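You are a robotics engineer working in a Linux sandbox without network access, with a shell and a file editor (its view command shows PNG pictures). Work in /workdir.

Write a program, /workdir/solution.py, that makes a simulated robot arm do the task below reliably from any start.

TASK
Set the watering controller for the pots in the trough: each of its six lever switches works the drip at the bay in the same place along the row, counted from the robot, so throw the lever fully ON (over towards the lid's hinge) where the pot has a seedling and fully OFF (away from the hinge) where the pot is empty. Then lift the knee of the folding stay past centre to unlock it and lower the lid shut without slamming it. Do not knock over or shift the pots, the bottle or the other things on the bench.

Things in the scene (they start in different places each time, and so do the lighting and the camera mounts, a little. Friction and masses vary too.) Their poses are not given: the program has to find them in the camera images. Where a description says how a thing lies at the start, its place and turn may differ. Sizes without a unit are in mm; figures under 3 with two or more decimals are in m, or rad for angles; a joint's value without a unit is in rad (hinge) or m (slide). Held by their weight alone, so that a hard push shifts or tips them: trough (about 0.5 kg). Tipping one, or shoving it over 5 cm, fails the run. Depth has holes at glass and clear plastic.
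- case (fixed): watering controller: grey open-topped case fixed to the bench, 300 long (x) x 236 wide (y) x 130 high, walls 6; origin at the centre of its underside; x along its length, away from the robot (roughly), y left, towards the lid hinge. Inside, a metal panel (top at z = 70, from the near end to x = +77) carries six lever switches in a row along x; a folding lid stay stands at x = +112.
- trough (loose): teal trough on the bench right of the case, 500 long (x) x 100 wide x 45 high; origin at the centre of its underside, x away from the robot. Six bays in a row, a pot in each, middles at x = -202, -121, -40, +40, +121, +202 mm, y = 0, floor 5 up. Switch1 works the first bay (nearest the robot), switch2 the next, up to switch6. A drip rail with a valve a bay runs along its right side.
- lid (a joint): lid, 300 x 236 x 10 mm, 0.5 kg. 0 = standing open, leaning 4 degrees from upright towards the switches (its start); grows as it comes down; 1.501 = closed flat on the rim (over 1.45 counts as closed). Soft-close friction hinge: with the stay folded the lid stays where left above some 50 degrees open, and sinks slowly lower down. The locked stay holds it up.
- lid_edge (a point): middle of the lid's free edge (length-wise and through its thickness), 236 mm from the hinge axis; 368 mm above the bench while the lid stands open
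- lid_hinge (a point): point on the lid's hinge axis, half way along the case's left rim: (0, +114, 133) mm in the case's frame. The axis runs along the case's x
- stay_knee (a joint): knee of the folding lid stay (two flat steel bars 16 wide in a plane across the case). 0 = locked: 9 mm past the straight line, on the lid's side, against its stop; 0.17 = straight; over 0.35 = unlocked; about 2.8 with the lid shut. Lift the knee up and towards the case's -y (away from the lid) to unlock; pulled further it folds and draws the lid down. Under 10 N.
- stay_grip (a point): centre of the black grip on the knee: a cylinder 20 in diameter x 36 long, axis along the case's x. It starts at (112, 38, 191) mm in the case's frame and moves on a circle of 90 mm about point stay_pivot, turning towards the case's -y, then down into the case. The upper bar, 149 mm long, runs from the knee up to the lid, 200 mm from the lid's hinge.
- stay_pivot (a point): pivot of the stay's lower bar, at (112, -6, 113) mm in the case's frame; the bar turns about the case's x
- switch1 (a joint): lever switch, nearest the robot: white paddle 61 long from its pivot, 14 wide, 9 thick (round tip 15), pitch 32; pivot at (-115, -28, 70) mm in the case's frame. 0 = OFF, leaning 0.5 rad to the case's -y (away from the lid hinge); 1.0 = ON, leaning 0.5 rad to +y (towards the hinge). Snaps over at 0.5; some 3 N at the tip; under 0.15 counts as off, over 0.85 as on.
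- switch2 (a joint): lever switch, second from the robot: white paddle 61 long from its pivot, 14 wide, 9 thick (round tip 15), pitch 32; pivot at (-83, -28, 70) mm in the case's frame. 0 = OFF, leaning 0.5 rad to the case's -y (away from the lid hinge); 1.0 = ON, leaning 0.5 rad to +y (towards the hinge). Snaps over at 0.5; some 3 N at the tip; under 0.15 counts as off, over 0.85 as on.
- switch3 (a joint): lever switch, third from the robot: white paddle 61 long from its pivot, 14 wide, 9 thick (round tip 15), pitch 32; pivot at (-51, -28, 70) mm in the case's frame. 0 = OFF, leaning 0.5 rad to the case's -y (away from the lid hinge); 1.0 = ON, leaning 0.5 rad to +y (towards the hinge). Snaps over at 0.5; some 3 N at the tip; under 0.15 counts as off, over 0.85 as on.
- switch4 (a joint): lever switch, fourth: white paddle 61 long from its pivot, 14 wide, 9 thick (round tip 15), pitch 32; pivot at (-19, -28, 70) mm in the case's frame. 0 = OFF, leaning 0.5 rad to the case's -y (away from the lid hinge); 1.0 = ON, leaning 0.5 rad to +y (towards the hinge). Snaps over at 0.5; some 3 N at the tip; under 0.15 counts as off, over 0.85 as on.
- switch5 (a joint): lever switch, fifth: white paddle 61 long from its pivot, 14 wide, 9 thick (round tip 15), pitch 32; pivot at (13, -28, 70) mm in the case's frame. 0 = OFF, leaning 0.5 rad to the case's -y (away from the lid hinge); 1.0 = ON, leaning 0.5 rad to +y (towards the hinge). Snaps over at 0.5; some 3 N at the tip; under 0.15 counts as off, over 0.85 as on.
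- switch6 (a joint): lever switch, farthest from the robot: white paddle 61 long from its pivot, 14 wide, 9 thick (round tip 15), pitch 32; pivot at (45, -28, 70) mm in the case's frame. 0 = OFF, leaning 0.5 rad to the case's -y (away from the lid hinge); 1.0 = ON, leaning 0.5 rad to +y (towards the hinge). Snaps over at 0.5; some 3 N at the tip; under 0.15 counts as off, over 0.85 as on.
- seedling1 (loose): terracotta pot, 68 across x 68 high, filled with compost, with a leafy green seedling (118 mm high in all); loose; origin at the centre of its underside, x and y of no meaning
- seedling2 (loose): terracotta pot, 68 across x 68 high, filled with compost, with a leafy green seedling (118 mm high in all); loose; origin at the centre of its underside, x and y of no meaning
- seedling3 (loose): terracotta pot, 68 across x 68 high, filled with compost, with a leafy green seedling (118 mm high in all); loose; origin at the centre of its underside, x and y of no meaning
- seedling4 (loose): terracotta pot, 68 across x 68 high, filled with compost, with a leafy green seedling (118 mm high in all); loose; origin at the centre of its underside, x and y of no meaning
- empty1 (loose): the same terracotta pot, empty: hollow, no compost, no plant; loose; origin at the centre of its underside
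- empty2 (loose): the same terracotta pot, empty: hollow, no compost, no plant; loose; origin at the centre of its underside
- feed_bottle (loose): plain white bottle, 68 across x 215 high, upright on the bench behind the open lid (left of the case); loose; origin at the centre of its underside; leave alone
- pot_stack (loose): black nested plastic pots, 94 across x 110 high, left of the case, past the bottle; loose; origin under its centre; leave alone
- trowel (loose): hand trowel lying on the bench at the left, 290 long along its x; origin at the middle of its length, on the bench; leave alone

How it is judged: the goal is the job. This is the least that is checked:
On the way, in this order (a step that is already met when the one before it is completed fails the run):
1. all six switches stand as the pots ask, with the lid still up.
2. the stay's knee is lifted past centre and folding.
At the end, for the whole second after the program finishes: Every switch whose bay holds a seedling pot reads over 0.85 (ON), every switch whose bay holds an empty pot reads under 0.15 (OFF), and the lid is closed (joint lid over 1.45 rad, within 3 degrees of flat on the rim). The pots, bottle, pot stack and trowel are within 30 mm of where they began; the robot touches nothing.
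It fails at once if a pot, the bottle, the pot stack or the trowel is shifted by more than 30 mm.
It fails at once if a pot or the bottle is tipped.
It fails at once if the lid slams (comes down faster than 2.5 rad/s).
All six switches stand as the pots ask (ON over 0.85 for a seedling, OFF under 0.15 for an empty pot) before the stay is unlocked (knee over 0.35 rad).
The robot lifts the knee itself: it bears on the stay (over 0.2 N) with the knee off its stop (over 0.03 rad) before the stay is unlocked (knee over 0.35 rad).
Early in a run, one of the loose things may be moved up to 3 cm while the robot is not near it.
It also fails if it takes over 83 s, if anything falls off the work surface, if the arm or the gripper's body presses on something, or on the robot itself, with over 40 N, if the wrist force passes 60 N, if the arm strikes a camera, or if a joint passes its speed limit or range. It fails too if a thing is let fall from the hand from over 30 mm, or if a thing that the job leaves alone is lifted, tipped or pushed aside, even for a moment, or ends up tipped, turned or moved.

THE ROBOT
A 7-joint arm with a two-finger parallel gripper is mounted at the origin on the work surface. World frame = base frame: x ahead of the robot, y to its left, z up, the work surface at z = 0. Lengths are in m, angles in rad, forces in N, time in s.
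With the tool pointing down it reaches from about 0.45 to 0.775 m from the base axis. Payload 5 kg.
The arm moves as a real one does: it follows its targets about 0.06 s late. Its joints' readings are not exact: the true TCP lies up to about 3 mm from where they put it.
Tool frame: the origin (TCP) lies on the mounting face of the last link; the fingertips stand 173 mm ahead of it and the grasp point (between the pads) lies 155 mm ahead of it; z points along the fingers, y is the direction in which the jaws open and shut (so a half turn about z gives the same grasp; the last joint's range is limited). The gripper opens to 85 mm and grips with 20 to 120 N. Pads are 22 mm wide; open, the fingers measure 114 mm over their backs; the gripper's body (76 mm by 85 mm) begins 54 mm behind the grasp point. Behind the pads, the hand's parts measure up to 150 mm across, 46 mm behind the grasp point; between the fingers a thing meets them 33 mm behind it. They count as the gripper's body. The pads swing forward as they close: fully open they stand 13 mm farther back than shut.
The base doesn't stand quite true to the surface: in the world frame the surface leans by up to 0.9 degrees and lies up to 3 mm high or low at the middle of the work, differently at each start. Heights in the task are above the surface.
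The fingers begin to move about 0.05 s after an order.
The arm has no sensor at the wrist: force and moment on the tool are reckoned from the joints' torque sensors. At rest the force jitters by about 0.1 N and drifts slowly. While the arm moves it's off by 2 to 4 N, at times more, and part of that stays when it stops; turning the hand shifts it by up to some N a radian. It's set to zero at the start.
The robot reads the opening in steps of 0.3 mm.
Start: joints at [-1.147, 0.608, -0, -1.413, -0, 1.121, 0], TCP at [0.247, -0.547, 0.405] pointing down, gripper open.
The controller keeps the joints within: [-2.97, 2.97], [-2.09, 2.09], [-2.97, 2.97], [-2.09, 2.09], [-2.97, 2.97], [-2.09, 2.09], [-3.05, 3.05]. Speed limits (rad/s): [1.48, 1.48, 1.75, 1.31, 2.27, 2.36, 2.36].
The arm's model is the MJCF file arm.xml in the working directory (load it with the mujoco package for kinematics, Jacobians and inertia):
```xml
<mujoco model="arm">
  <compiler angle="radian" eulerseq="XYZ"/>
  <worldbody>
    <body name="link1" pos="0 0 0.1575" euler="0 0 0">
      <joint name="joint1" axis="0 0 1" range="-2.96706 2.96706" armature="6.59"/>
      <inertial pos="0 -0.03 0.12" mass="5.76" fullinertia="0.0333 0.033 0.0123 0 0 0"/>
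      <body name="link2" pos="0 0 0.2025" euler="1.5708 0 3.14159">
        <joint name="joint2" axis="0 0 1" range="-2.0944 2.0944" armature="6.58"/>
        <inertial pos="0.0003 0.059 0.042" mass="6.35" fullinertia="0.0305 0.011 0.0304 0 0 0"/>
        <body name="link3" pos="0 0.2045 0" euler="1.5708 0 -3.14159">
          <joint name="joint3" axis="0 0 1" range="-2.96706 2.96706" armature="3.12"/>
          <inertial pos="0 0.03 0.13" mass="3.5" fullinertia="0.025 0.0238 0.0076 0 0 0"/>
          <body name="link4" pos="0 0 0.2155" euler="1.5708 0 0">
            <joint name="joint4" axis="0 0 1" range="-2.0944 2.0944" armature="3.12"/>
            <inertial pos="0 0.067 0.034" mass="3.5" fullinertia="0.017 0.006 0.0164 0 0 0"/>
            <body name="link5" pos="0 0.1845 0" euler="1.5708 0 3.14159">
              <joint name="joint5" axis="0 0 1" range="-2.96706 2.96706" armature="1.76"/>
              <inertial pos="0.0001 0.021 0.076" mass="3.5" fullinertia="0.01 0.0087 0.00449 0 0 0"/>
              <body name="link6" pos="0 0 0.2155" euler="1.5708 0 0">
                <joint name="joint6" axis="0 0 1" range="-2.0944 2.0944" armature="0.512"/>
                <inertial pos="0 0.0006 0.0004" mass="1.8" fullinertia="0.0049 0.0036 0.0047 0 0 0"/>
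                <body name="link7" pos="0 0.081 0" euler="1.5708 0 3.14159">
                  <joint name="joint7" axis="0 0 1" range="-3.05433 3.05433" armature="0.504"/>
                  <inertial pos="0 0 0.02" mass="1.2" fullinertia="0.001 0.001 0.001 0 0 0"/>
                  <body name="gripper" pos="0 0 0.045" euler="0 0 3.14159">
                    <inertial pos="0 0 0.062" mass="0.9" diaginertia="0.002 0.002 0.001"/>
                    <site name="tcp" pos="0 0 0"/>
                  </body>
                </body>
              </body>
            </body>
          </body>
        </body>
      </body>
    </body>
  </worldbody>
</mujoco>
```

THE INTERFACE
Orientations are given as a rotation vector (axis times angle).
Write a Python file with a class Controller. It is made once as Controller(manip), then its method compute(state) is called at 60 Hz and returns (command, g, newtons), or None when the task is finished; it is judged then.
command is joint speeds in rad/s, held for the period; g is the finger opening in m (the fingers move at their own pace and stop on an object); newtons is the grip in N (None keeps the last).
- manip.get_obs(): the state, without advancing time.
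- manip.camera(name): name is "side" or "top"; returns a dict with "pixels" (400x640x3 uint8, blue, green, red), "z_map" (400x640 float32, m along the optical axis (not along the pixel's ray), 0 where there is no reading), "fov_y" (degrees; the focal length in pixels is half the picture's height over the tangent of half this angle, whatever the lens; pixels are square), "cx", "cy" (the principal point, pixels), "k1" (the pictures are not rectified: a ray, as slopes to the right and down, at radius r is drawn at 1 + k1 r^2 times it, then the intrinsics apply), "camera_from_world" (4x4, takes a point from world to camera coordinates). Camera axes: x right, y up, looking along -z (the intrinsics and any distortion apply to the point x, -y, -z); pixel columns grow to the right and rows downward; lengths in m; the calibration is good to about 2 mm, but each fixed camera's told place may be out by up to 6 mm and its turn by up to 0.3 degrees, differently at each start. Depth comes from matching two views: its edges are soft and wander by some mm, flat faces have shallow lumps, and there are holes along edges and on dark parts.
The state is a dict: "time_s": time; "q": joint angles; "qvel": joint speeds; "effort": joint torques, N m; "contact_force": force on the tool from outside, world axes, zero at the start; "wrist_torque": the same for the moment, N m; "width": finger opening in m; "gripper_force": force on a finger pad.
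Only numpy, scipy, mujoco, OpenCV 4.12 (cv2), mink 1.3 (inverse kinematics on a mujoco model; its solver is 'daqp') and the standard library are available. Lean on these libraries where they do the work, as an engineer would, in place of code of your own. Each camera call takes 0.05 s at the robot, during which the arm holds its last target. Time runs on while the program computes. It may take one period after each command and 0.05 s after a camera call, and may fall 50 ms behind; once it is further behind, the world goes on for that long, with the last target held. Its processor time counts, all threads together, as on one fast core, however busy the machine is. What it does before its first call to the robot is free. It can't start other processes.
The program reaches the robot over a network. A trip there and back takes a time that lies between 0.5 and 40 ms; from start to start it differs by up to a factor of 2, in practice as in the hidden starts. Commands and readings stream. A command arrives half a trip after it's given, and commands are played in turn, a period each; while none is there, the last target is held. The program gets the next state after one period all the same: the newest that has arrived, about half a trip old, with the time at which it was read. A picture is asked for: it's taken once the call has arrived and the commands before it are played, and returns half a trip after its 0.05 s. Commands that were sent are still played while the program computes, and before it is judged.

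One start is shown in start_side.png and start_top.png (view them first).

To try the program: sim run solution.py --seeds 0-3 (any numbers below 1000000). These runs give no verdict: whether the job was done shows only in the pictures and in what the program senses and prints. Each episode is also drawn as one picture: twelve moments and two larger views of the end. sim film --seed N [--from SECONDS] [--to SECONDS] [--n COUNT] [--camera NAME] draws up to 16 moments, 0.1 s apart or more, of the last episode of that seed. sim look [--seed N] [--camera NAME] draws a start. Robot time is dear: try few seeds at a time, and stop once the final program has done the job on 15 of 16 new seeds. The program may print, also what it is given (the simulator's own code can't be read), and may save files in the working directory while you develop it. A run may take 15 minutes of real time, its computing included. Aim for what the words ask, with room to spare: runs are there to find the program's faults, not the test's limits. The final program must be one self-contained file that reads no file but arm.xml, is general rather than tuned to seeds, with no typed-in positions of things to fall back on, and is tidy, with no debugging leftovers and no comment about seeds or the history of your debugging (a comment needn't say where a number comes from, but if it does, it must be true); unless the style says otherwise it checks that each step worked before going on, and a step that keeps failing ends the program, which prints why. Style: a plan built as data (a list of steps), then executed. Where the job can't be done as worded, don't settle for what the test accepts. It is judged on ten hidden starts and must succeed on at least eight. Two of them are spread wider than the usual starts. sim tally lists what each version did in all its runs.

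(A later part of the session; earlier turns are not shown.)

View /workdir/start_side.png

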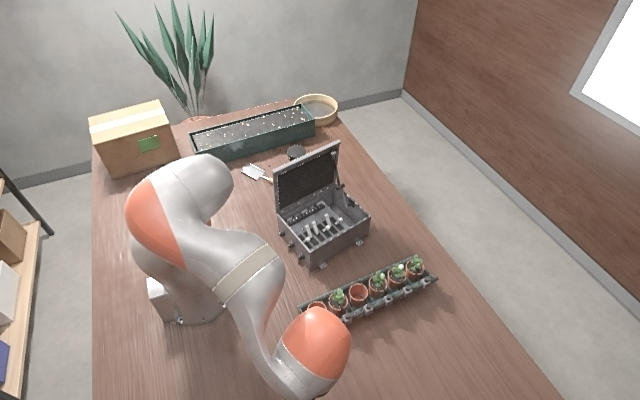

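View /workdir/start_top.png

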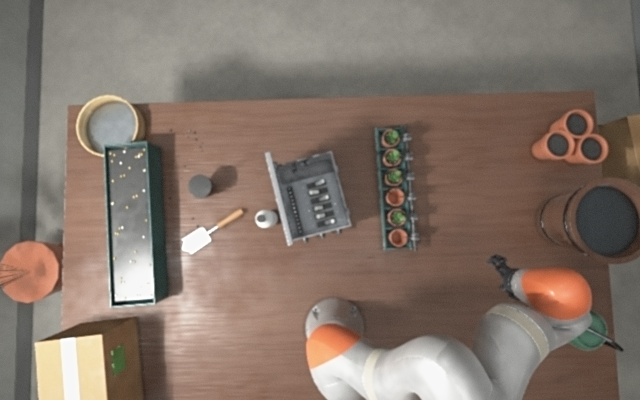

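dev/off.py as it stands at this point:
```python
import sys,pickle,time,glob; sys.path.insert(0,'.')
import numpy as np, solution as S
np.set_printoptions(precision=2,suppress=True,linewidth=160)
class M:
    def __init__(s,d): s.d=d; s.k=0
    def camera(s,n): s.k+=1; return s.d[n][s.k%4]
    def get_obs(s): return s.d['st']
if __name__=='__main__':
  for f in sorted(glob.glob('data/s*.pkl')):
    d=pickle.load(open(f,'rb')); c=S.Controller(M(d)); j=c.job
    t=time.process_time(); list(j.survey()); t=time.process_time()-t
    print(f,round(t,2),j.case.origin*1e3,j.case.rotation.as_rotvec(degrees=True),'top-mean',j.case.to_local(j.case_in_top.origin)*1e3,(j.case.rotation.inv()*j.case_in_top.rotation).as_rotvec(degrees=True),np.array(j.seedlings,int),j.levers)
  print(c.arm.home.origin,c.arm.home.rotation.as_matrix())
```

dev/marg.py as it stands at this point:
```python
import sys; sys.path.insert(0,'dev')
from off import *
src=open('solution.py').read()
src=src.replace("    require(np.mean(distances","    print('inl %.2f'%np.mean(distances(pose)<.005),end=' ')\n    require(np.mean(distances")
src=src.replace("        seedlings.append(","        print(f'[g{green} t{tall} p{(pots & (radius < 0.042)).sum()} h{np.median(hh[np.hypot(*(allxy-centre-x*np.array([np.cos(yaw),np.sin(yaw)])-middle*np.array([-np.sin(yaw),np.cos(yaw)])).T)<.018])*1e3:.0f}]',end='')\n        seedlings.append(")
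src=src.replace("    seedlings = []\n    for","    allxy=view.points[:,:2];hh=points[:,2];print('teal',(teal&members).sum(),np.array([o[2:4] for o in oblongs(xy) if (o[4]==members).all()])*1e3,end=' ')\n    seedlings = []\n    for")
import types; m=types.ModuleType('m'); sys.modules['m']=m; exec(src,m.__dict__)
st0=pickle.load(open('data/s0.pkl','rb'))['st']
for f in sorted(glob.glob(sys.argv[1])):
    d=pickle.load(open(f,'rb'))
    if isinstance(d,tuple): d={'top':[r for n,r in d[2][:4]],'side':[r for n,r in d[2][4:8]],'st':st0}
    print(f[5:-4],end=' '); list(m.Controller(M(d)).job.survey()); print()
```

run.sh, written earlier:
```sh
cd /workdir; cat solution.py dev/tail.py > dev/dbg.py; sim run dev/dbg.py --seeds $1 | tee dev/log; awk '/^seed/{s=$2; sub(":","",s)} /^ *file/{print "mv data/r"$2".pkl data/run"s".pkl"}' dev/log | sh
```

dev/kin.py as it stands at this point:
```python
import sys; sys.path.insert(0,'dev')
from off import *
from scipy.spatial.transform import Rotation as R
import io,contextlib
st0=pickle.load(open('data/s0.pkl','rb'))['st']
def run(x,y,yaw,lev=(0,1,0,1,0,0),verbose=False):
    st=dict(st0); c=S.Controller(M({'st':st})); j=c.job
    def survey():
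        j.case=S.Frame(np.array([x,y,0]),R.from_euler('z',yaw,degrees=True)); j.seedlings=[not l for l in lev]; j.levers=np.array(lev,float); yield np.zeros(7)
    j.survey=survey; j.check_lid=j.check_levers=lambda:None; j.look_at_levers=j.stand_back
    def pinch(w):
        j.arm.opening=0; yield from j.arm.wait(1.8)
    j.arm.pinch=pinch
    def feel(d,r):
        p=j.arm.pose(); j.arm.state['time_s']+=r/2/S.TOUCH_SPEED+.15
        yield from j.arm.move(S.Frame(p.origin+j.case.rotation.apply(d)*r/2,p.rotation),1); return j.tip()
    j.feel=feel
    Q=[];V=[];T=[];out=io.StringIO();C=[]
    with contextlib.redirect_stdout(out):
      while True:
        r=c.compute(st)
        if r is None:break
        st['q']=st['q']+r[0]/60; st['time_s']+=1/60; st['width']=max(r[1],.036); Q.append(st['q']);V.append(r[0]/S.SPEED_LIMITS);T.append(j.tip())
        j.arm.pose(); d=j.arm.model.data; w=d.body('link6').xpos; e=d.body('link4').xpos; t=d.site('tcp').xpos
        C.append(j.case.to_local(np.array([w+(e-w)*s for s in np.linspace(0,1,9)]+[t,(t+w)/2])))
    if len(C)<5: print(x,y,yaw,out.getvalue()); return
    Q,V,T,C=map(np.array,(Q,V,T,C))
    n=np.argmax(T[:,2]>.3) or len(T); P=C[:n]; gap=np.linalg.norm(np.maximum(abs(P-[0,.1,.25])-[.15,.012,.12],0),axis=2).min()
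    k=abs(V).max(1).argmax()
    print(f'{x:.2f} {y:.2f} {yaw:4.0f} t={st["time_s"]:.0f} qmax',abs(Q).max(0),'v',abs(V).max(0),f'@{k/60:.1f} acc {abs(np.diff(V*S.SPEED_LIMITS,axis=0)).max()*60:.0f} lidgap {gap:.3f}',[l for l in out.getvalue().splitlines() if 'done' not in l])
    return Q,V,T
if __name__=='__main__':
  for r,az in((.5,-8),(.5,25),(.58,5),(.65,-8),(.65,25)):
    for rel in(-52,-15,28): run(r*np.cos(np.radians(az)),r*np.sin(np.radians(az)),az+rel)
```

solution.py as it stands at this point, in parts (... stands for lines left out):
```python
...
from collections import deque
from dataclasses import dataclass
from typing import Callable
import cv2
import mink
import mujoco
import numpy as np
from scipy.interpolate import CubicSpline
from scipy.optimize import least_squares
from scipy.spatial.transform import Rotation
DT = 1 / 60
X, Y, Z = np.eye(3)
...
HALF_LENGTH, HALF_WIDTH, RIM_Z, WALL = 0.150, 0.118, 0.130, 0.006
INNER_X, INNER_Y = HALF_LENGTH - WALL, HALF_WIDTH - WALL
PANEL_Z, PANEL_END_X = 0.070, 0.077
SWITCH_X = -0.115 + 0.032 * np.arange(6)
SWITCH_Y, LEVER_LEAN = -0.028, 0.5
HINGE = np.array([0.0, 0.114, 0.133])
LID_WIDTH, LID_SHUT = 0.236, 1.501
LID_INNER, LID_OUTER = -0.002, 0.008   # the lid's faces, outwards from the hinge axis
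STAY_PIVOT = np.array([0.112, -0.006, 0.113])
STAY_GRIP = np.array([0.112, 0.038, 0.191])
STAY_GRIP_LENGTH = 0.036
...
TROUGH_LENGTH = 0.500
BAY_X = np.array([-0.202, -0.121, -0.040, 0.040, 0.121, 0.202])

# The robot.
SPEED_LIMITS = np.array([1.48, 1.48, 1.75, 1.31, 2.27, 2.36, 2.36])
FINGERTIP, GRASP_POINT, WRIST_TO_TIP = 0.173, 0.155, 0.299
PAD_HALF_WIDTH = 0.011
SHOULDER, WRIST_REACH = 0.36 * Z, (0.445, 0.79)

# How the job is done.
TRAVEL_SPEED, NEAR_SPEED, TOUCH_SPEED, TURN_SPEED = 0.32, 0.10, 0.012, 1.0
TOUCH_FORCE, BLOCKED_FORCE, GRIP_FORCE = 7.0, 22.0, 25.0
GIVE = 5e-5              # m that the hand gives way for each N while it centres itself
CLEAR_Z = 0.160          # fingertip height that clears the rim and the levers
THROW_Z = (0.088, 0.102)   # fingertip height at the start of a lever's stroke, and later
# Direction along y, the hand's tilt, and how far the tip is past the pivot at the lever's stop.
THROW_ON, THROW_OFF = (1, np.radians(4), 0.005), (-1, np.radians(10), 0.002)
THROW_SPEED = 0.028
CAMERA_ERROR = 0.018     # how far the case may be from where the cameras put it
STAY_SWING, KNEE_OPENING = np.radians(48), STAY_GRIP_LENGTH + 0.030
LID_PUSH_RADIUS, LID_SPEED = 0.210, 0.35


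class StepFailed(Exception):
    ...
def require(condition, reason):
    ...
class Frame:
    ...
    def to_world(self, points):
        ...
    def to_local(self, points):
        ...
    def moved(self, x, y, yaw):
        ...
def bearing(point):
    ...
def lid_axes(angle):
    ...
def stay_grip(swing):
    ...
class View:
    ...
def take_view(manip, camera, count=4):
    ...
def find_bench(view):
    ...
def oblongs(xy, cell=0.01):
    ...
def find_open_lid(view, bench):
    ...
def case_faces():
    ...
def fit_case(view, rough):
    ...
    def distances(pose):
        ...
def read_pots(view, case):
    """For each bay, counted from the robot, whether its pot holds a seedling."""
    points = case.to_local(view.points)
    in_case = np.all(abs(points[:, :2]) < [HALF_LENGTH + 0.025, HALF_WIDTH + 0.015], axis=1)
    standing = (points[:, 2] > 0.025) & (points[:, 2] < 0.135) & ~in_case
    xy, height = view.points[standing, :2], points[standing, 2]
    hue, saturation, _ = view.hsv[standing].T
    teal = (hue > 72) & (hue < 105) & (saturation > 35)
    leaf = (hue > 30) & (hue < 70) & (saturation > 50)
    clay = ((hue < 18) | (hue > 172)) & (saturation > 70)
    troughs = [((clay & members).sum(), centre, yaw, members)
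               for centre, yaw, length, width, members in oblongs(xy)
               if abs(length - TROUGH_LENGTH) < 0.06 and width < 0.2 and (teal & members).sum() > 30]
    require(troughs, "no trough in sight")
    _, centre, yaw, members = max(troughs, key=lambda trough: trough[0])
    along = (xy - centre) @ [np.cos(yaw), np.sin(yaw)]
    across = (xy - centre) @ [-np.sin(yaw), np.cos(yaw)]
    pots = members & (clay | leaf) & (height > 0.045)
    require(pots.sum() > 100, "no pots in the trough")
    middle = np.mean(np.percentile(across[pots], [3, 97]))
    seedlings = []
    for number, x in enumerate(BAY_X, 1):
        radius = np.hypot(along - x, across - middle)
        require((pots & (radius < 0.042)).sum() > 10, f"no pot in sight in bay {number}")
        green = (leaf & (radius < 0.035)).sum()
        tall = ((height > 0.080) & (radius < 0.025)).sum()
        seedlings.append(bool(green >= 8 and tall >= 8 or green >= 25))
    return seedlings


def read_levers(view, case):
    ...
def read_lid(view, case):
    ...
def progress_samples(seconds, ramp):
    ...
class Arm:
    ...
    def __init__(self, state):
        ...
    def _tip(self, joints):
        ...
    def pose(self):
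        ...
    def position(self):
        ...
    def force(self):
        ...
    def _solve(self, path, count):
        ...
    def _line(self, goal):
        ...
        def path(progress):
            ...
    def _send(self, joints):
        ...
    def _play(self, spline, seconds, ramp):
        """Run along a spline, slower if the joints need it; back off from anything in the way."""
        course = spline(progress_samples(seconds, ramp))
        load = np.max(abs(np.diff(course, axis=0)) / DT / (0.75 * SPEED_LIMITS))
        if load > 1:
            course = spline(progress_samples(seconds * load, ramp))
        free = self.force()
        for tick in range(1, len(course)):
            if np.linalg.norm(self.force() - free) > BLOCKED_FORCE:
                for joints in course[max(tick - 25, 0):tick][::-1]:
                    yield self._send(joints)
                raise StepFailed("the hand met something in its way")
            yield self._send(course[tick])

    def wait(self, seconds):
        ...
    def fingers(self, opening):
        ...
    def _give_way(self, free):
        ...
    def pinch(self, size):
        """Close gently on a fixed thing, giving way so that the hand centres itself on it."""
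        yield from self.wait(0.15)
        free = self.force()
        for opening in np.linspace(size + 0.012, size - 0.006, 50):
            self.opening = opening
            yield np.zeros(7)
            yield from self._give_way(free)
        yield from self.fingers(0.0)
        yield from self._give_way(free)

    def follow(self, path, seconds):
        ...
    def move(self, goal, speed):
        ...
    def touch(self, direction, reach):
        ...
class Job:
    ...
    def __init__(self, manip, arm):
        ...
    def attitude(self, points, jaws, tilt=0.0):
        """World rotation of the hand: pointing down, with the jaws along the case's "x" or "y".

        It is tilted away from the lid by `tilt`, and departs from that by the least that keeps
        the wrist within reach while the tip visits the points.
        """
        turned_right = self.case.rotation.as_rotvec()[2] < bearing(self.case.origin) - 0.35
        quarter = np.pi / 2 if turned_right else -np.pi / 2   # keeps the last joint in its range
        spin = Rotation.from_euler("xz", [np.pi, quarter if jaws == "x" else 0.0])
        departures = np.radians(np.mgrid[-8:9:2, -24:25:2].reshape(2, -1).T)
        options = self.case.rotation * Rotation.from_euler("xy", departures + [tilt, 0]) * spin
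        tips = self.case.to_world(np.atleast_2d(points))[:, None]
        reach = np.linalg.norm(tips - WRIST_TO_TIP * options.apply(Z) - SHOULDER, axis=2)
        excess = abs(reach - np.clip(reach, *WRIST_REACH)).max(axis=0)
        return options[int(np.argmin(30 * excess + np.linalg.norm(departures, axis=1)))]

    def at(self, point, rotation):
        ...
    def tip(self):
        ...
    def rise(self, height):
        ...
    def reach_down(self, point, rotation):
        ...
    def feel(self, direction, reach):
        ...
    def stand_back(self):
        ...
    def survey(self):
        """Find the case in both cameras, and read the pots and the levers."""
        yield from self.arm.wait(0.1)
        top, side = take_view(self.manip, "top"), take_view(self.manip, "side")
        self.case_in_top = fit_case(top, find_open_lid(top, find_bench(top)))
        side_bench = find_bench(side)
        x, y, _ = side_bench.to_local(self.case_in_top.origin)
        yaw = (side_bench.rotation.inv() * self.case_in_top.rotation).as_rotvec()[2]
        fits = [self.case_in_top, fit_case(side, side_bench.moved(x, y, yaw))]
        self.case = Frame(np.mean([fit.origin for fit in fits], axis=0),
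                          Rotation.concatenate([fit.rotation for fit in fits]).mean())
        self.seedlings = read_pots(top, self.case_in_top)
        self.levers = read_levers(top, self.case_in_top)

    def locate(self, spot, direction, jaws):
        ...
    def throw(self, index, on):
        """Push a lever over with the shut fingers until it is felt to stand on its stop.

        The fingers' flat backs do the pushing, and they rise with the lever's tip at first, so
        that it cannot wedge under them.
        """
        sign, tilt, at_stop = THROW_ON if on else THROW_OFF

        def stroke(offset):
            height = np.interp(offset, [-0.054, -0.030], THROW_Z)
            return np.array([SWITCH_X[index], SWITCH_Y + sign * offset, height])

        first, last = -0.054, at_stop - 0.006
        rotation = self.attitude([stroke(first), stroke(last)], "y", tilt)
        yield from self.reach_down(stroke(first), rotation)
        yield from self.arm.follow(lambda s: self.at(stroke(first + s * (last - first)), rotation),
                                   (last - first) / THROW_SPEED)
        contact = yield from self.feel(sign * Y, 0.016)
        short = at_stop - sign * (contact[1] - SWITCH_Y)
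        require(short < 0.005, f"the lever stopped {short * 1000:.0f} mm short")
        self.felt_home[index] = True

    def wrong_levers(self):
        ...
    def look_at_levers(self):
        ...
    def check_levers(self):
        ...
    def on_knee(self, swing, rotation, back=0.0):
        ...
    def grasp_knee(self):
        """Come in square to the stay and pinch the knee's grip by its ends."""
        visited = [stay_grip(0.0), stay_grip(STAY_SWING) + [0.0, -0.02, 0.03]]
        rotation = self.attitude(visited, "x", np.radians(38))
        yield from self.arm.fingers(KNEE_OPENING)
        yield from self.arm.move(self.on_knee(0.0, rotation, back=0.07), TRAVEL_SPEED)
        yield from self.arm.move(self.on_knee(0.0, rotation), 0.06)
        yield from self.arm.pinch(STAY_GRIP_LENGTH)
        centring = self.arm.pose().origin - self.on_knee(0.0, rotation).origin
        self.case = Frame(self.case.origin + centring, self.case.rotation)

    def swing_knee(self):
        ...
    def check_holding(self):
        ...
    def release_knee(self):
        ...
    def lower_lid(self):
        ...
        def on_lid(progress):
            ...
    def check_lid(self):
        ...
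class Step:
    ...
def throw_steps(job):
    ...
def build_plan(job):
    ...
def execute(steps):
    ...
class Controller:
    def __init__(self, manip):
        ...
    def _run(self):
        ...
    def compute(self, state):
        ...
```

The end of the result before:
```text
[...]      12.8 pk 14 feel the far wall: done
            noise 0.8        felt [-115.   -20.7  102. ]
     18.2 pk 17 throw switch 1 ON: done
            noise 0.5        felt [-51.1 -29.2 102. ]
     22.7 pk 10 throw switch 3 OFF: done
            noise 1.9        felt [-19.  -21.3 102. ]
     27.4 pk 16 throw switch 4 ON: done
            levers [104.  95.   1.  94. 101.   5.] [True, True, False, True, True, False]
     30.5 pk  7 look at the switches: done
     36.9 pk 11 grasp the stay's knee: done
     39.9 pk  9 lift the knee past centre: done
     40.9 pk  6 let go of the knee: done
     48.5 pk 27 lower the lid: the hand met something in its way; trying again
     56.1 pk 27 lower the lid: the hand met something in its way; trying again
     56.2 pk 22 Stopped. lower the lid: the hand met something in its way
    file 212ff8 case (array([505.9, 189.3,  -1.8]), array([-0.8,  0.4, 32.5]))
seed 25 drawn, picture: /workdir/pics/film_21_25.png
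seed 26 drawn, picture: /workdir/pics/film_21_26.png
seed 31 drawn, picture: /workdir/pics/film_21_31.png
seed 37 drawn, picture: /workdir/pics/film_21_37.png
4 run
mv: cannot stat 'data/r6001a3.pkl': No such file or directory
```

```bash
cd /workdir; python - <<'E'
import sys; sys.path.insert(0,'dev')
from off import *
L,EV,SH,st=pickle.load(open('data/run25.pkl','rb'))
a=S.Arm(st)
for r in L[(L[:,0]>13.5)&(L[:,0]<14.3)][::3]: print(round(r[0],2),r[1:4]*1e3,r[4:7],a._tip(r[11:18]).rotation.apply([0,0,1]))
L,EV,SH,st=pickle.load(open('data/run26.pkl','rb'))
for r in L[(L[:,0]>50.9)&(L[:,0]<51.7)][::3]: print(round(r[0],2),r[1:4]*1e3,r[4:7])
E
python dev/marg.py 'data/run[23]?.pkl'
```

```text
13.51 [-104.68  -82.    160.04] [-0.36  0.76  2.43] [-0.06  0.09 -0.99]
13.56 [-110.44  -82.05  160.04] [-1.44  0.63  2.23] [-0.06  0.09 -0.99]
13.61 [-113.88  -82.08  160.04] [-1.45 -0.34  1.77] [-0.06  0.09 -0.99]
13.66 [-114.99  -82.14  159.98] [-0.57 -0.04  4.12] [-0.06  0.1  -0.99]
13.71 [-115.02  -82.12  158.99] [-0.78  1.36  5.05] [-0.06  0.1  -0.99]
13.76 [-114.92  -82.11  156.51] [-0.89  0.97  3.68] [-0.06  0.09 -0.99]
13.81 [-114.9   -82.08  152.47] [-2.48  0.94  3.48] [-0.06  0.1  -0.99]
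13.86 [-114.92  -82.06  147.18] [-1.41  1.06  3.79] [-0.06  0.1  -0.99]
13.91 [-114.89  -82.07  140.84] [-3.32 -0.37  4.67] [-0.06  0.1  -0.99]
13.96 [-114.91  -82.06  133.71] [-0.3   0.5   2.93] [-0.06  0.1  -0.99]
14.01 [-114.93  -82.04  126.13] [-2.21  1.41  4.04] [-0.06  0.1  -0.99]
14.06 [-114.96  -82.02  118.45] [-1.01  1.03  2.57] [-0.06  0.1  -0.99]
14.11 [-115.    -82.    111.02] [-0.47  0.31  2.39] [-0.06  0.1  -0.99]
14.16 [-114.98  -82.01  104.22] [-0.47  0.67  1.14] [-0.06  0.1  -0.99]
14.21 [-115.06  -81.96   98.27] [-2.04  0.87  1.48] [-0.06  0.1  -0.99]
14.26 [-115.1   -81.93   93.51] [-1.79  1.48  1.2 ] [-0.06  0.1  -0.99]
50.91 [  0.   -84.14 146.48] [0.56 1.3  0.28]
50.96 [ -0.   -84.14 145.88] [-0.35  1.37  0.47]
51.01 [  0.   -84.14 145.27] [-0.58  1.73  0.17]
51.06 [  0.   -84.14 144.67] [-0.92  0.99  0.32]
51.11 [ -0.   -84.14 144.06] [-1.24  1.85  0.87]
51.16 [  0.   -84.14 143.46] [-0.6   1.39  0.17]
51.21 [ -0.   -84.14 142.85] [-0.2   1.22  0.1 ]
51.26 [  0.05 -84.15 142.44] [-5.59  2.55 24.51]
51.31 [  0.09 -84.15 142.43] [-7.13  3.07 26.01]
51.36 [  0.08 -84.16 142.45] [-6.96  3.05 24.22]
51.41 [  0.04 -84.14 142.58] [-4.9   2.84 13.49]
51.46 [ -0.02 -84.13 143.38] [-0.43  2.49  0.12]
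51.51 [  0.18 -84.18 143.08] [ 0.31  1.12 -0.35]
51.56 [  0.16 -84.12 142.53] [-2.46  0.97 15.95]
51.61 [  0.17 -84.15 142.5 ] [-2.12  1.85 17.09]
51.66 [  0.12 -84.05 142.81] [ 1.65  0.16 -2.03]
run25 inl 0.75 inl 0.83 teal 42 [[522.82 165.22]] [g113 t84 p123 h117][g0 t0 p72 h9][g124 t91 p125 h116][g112 t96 p112 h116][g0 t0 p82 h10][g103 t90 p114 h110]
run26 inl 0.72 inl 0.82 teal 87 [[524.18 155.62]] [g115 t94 p136 h109][g115 t86 p133 h112][g131 t92 p135 h114][g105 t85 p108 h114][g0 t0 p76 h9][g0 t0 p85 h10]
run31 inl 0.77 inl 0.84 teal 224 [[530.47 147.3 ]] [g0 t2 p99 h10][g110 t93 p167 h112][g129 t91 p168 h114][g119 t98 p150 h117][g121 t86 p136 h113][g0 t3 p103 h12]
run37 inl 0.76 inl 0.81 teal 240 [[524.58 152.12]] [g140 t104 p186 h110][g118 t105 p163 h117][g0 t0 p102 h10][g121 t95 p154 h109][g110 t99 p157 h112][g0 t0 p97 h10]
```

```bash
cd /workdir; python - <<'E'
import sys; sys.path.insert(0,'dev')
from off import *
L,EV,SH,st=pickle.load(open('data/run25.pkl','rb'))
for r in L[(L[:,0]>14.22)&(L[:,0]<14.7)]: print(round(r[0],2),r[1:4]*1e3,r[4:7])
E
sim film --seed 25 --from 14.2 --to 14.4 --n 1 | tee dev/f; cp $(grep -o '/\S*png' dev/f) dev/b.png
```

```text
14.22 [-115.07  -81.95   96.54] [-1.12  1.08  1.79]
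14.24 [-115.09  -81.95   94.95] [-1.98  2.01  2.44]
14.26 [-115.1   -81.93   93.51] [-1.79  1.48  1.2 ]
14.28 [-115.11  -81.93   92.23] [-2.    1.04  1.09]
14.29 [-115.09  -81.95   91.17] [-1.98  1.27  2.  ]
14.31 [-115.1   -81.94   90.21] [-1.92  2.26  2.55]
14.32 [-115.12  -81.93   89.41] [-2.44  1.32  3.19]
14.34 [-115.13  -81.92   88.79] [-1.75 -0.07  6.08]
14.36 [-115.1   -81.97   88.39] [-3.81 -2.96 21.88]
14.38 [-115.04  -82.04   88.24] [-7.14 -0.94 34.62]
14.39 [-114.98  -82.07   88.25] [-7.45  0.05 32.96]
14.41 [-114.96  -82.07   88.28] [-7.57  0.06 29.84]
14.42 [-114.96  -82.08   88.3 ] [-7.62  0.53 28.59]
14.44 [-114.96  -82.11   88.32] [-7.3   0.83 27.49]
14.46 [-114.99  -82.11   88.36] [-7.2  1.  24.7]
14.48 [-115.03  -82.1    88.48] [-6.16  0.3  18.14]
14.49 [-115.06  -82.09   88.76] [-4.28  0.1   8.88]
14.51 [-115.09  -82.04   89.25] [-2.51  0.55  1.04]
14.52 [-115.12  -81.98   89.99] [-2.53  1.19  1.13]
14.54 [-115.1   -81.97   90.75] [-2.34  0.91  5.14]
14.56 [-114.97  -82.04   91.11] [-1.94  0.67  6.93]
14.58 [-114.82  -82.11   90.92] [-2.12  1.02  5.51]
14.59 [-114.76  -82.13   90.34] [-2.55  0.51  3.57]
14.61 [-114.79  -82.14   89.64] [-3.13 -0.29  2.42]
14.62 [-114.85  -82.1    89.01] [-1.97  0.54  2.25]
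14.64 [-114.91  -82.07   88.59] [-1.25 -2.28 12.19]
14.66 [-114.88  -82.13   88.51] [-1.88 -2.22 16.56]
14.68 [-114.89  -82.16   88.74] [-1.23 -1.28  9.39]
14.69 [-114.93  -82.13   89.22] [-1.08  0.38  0.58]
picture: /workdir/pics/part_2_25.png
```

```bash
cd /workdir; python - <<'E'
s=open('solution.py').read()
def rep(a,b):
    global s
    assert a in s,a
    s=s.replace(a,b)
rep('''        free = self.force()
        for tick in range(1, len(course)):
            if np.linalg.norm(self.force() - free) > BLOCKED_FORCE:''','''        limit = max(BLOCKED_FORCE, np.linalg.norm(self.force()) + TOUCH_FORCE)
        for tick in range(1, len(course)):
            if np.linalg.norm(self.force()) > limit:''')
rep("THROW_Z = (0.088, 0.102)   # fingertip height at the start of a lever's stroke, and later\n","# A lever's stroke: how far the tip is past the pivot, and the tip's height there.\nSTROKE_OFFSETS, STROKE_HEIGHTS = (-0.053, -0.034, -0.010), (0.096, 0.106, 0.102)\n")
rep("np.interp(offset, [-0.054, -0.030], THROW_Z)","np.interp(offset, STROKE_OFFSETS, STROKE_HEIGHTS)")
rep("first, last = -0.054,","first, last = STROKE_OFFSETS[0],")
rep("(1, np.radians(4), 0.005)","(1, np.radians(2), 0.005)")
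rep("np.mgrid[-8:9:2,","np.mgrid[-4:5:2,")
rep("np.radians(38))","np.radians(36))")
rep("(0.445, 0.79)","(0.44, 0.795)")
rep("0.32, 0.10, 0.012, 1.0","0.32, 0.10, 0.010, 1.0")
rep("    teal = (hue > 72) & (hue < 105) & (saturation > 35)\n","")
rep('''    troughs = [((clay & members).sum(), centre, yaw, members)''','''    potted = (clay | leaf) & (height > 0.045)
    troughs = [(potted & members, centre, yaw)''')
rep("if abs(length - TROUGH_LENGTH) < 0.06 and width < 0.2 and (teal & members).sum() > 30]","if abs(length - TROUGH_LENGTH) < 0.08 and width < 0.23]")
rep("_, centre, yaw, members = max(troughs, key=lambda trough: trough[0])","pots, centre, yaw = max(troughs, key=lambda trough: trough[0].sum())")
rep("    pots = members & (clay | leaf) & (height > 0.045)\n","")
rep("bool(green >= 8 and tall >= 8 or green >= 25)","bool(green + tall > 45)")
rep('''        fits = [self.case_in_top, fit_case(side, side_bench.moved(x, y, yaw))]
''','''        fits = [self.case_in_top]
        try:
            fits.append(fit_case(side, side_bench.moved(x, y, yaw)))
        except StepFailed as failure:
            print(f"Going by the top camera alone; from the side, {failure}")
''')
open('solution.py','w').write(s)
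E
sed -i "s/print('teal',(teal&members).sum(),.*,end=' ')\\\\n    seedlings/\\\\n    seedlings/" dev/marg.py; sed -i "s/j.check_lid=/j.check_holding=j.check_lid=/" dev/kin.py; python dev/kin.py | cut -c1-220; sh dev/run.sh 25,26,38,21
```

```text
0.50 -0.07  -60 t=61 qmax [1.15 0.65 0.   2.01 1.01 1.47 1.93] v [0.61 0.39 0.   0.6  0.63 0.43 0.75] @40.0 acc 6 lidgap 0.081 []
0.50 -0.07  -23 t=61 qmax [1.15 0.79 0.   2.   0.75 1.42 2.03] v [0.6  0.58 0.   0.68 0.53 0.22 0.75] @47.1 acc 4 lidgap 0.093 []
0.50 -0.07   20 t=62 qmax [1.15 0.96 0.   2.02 0.52 1.66 1.29] v [0.6  0.76 0.   0.75 0.35 0.23 0.64] @40.5 acc 5 lidgap 0.093 []
0.45 0.21  -27 t=64 qmax [1.15 0.65 0.   2.01 1.01 1.47 1.93] v [0.69 0.39 0.   0.6  0.63 0.43 0.75] @42.1 acc 6 lidgap 0.081 []
0.45 0.21   10 t=64 qmax [1.15 0.79 0.   2.   0.75 1.42 2.03] v [0.67 0.58 0.   0.68 0.53 0.22 0.64] @7.9 acc 4 lidgap 0.093 []
0.45 0.21   53 t=65 qmax [1.15 0.96 0.   2.02 0.52 1.66 1.29] v [0.64 0.76 0.   0.75 0.35 0.21 0.64] @43.0 acc 5 lidgap 0.093 []
0.58 0.05  -47 t=63 qmax [1.15 0.79 0.   2.01 0.92 1.6  1.76] v [0.63 0.43 0.   0.76 0.66 0.5  0.75] @42.1 acc 7 lidgap 0.093 []
0.58 0.05  -10 t=63 qmax [1.15 0.96 0.   1.98 0.71 1.51 2.  ] v [0.61 0.53 0.   0.75 0.51 0.21 0.64] @7.7 acc 5 lidgap 0.093 []
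0.58 0.05   33 t=64 qmax [1.15 1.16 0.   1.83 0.49 1.77 1.26] v [0.58 0.66 0.   0.75 0.3  0.21 0.64] @42.2 acc 5 lidgap 0.093 []
0.64 -0.09  -60 t=62 qmax [1.15 0.93 0.   1.8  0.84 1.69 1.61] v [0.56 0.39 0.   0.76 0.64 0.54 0.71] @41.5 acc 8 lidgap 0.093 []
0.64 -0.09  -23 t=63 qmax [1.15 1.15 0.   1.77 0.67 1.64 1.99] v [0.56 0.52 0.   0.75 0.49 0.24 0.68] @7.5 acc 7 lidgap 0.093 []
0.64 -0.09   20 t=63 qmax [1.15 1.25 0.   1.6  0.7  1.6  1.24] v [0.53 0.57 0.   0.75 0.51 0.19 0.64] @7.7 acc 9 lidgap 0.093 []
0.59 0.27  -27 t=65 qmax [1.15 0.93 0.   1.8  0.84 1.69 1.61] v [0.62 0.39 0.   0.76 0.64 0.54 0.71] @44.3 acc 8 lidgap 0.093 []
0.59 0.27   10 t=66 qmax [1.15 1.15 0.   1.77 0.67 1.64 1.99] v [0.6  0.52 0.   0.75 0.49 0.2  0.64] @8.4 acc 7 lidgap 0.093 []
0.59 0.27   53 t=67 qmax [1.15 1.25 0.   1.6  0.7  1.6  1.24] v [0.57 0.57 0.   0.75 0.51 0.18 0.64] @8.6 acc 9 lidgap 0.093 []
seed 25: ran (61.11 s, 0.79 s of it while the program computed)
  peaks (forces smoothed over 0.04 s; joint_speed as a share of its limit): {'wrist_N': 21.72, 'joint_speed': 0.75}
  printed:
            levers [ 1. 96. -3.  2.  2. -0.] [True, False, True, True, False, True]
      0.1 pk  0 survey the bench: done
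            noise 3.1        felt [ 100.  -103.8  116. ]
      6.1 pk 13 feel the right wall: done
            noise 1.5        felt [ 100.  -115.   131.6]
      9.1 pk 19 feel the rim: done
            noise 2.9        felt [131.8 -80.  116. ]
     13.6 pk 13 feel the far wall: done
            noise 1.3        felt [-115.   -21.1  102. ]
     18.9 pk 12 throw switch 1 ON: done
            noise 0.4        felt [-83.1 -29.2 102. ]
     23.2 pk 13 throw switch 2 OFF: done
            noise 0.7        felt [-51.  -21.7 102. ]
     28.1 pk 12 throw switch 3 ON: done
            noise 0.9        felt [-19. -22. 102.]
     32.7 pk 11 throw switch 4 ON: done
            noise 0.4        felt [ 45.  -22.1 102. ]
     37.6 pk 13 throw switch 6 ON: done
            levers [98. -5. 89. 92.  1. 92.] [True, False, True, True, False, True]
     40.0 pk  5 look at the switches: done
     45.7 pk 15 grasp the stay's knee: done
     48.7 pk 12 lift the knee past centre: done
     49.7 pk 11 let go of the knee: done
            noise 0.8        felt [  0.  -84.2 142.4]
     57.5 pk 28 lower the lid: done
            lid 1.503
     59.5 pk  6 look at the lid: done
    file beb55e case (array([512.9, -62.3,   2.3]), array([-0.2,  0.8,  7. ]))
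seed 26: ran (57.25 s, 0.97 s of it while the program computed)
  peaks (forces smoothed over 0.04 s; joint_speed as a share of its limit): {'wrist_N': 16.69, 'joint_speed': 0.75}
  printed:
            levers [  8. 101.   6.   5. 100.   2.] [True, True, True, True, False, False]
      0.1 pk  0 survey the bench: done
            noise 3.2        felt [ 100.  -103.3  116. ]
      6.3 pk 11 feel the right wall: done
            noise 2.1        felt [ 100.  -115.   131.9]
      9.3 pk 18 feel the rim: done
            noise 1.3        felt [134.3 -80.  116. ]
     14.0 pk 14 feel the far wall: done
            noise 1.6        felt [-115.   -22.4  102. ]
     19.3 pk 11 throw switch 1 ON: done
            noise 0.5        felt [-51.  -22.3 102. ]
     24.0 pk 13 throw switch 3 ON: done
            noise 2.8        felt [-19.  -22.4 102. ]
     28.7 pk  9 throw switch 4 ON: done
            noise 0.8        felt [ 12.9 -29.9 102. ]
     33.3 pk 13 throw switch 5 OFF: done
            levers [ 96.  98.  96. 101.   6.   2.] [True, True, True, True, False, False]
     35.8 pk  7 look at the switches: done
     41.8 pk 16 grasp the stay's knee: done
     44.8 pk 12 lift the knee past centre: done
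     45.8 pk  8 let go of the knee: done
            noise 1.1        felt [  0.  -84.1 142.5]
     53.6 pk 21 lower the lid: done
            lid 1.498
     55.7 pk  6 look at the lid: done
    file 055451 case (array([533.6, -15.2,  -0.5]), array([-0.2,  0.1,  1.7]))
seed 38: ran (52.0 s, 0.56 s of it while the program computed)
  peaks (forces smoothed over 0.04 s; joint_speed as a share of its limit): {'wrist_N': 17.85, 'joint_speed': 0.75}
  printed:
            levers [-2. 97.  0.  5. -4. -1.] [True, True, True, False, True, False]
      0.1 pk  0 survey the bench: done
            noise 4.3        felt [ 100.  -106.9  116. ]
      6.0 pk 11 feel the right wall: done
            noise 1.8        felt [ 100.  -115.   130.3]
      9.2 pk 18 feel the rim: done
            noise 3.7        felt [129.3 -80.  116. ]
     13.4 pk 12 feel the far wall: done
            noise 1.9        felt [-115.   -22.6  102. ]
     18.9 pk 11 throw switch 1 ON: done
            noise 0.1        felt [-51.  -22.6 102. ]
     23.5 pk 11 throw switch 3 ON: done
            noise 0.2        felt [ 13.  -22.5 102. ]
     28.2 pk 11 throw switch 5 ON: done
            levers [94. 94. 96.  6. 97. -2.] [True, True, True, False, True, False]
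     30.7 pk  6 look at the switches: done
     36.5 pk 15 grasp the stay's knee: done
     39.5 pk  9 lift the knee past centre: done
     40.6 pk  6 let go of the knee: done
            noise 0.6        felt [  0.  -84.1 142.5]
     48.3 pk 22 lower the lid: done
            lid 1.502
     50.4 pk  5 look at the lid: done
    file 091e9d case (array([586.8, -72.1,   3.5]), array([-0.5, -0.6, -7.9]))
seed 21: ran (62.74 s, 0.42 s of it while the program computed)
  peaks (forces smoothed over 0.04 s; joint_speed as a share of its limit): {'wrist_N': 19.38, 'joint_speed': 0.76}
  printed:
            levers [ 1.  5. 98.  2. -0.  2.] [True, True, False, True, True, False]
      0.1 pk  0 survey the bench: done
            noise 2.1        felt [ 100.  -105.7  116. ]
      6.1 pk 12 feel the right wall: done
            noise 0.5        felt [ 100.  -115.   130.1]
      9.3 pk 23 feel the rim: done
            noise 3.8        felt [132.5 -80.  116. ]
     13.9 pk 13 feel the far wall: done
            noise 1.5        felt [-115.   -22.8  101.9]
     19.0 pk 12 throw switch 1 ON: done
            noise 1.1        felt [-83.  -22.3 101.9]
     23.7 pk 11 throw switch 2 ON: done
            noise 0.5        felt [-51. -30. 102.]
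     28.1 pk 16 throw switch 3 OFF: done
            noise 0.3        felt [-19.  -22.2 101.9]
     32.8 pk 14 throw switch 4 ON: done
            noise 0.4        felt [ 13.  -22.4 101.9]
     37.4 pk 12 throw switch 5 ON: done
            levers [96. 99.  2. 99. 96.  2.] [True, True, False, True, True, False]
     40.4 pk  6 look at the switches: done
     46.7 pk 17 grasp the stay's knee: done
     49.7 pk 10 lift the knee past centre: done
     50.7 pk  9 let go of the knee: done
            noise 1.4        felt [  0.  -84.1 142.5]
     58.5 pk 24 lower the lid: done
            lid 1.503
     61.1 pk  5 look at the lid: done
    file 014322 case (array([557.1, 125.8,   2.1]), array([ -0.5,   0.7, -31.8]))
seed 21 drawn, picture: /workdir/pics/film_25_21.png
seed 25 drawn, picture: /workdir/pics/film_25_25.png
seed 26 drawn, picture: /workdir/pics/film_25_26.png
seed 38 drawn, picture: /workdir/pics/film_25_38.png
4 run
```

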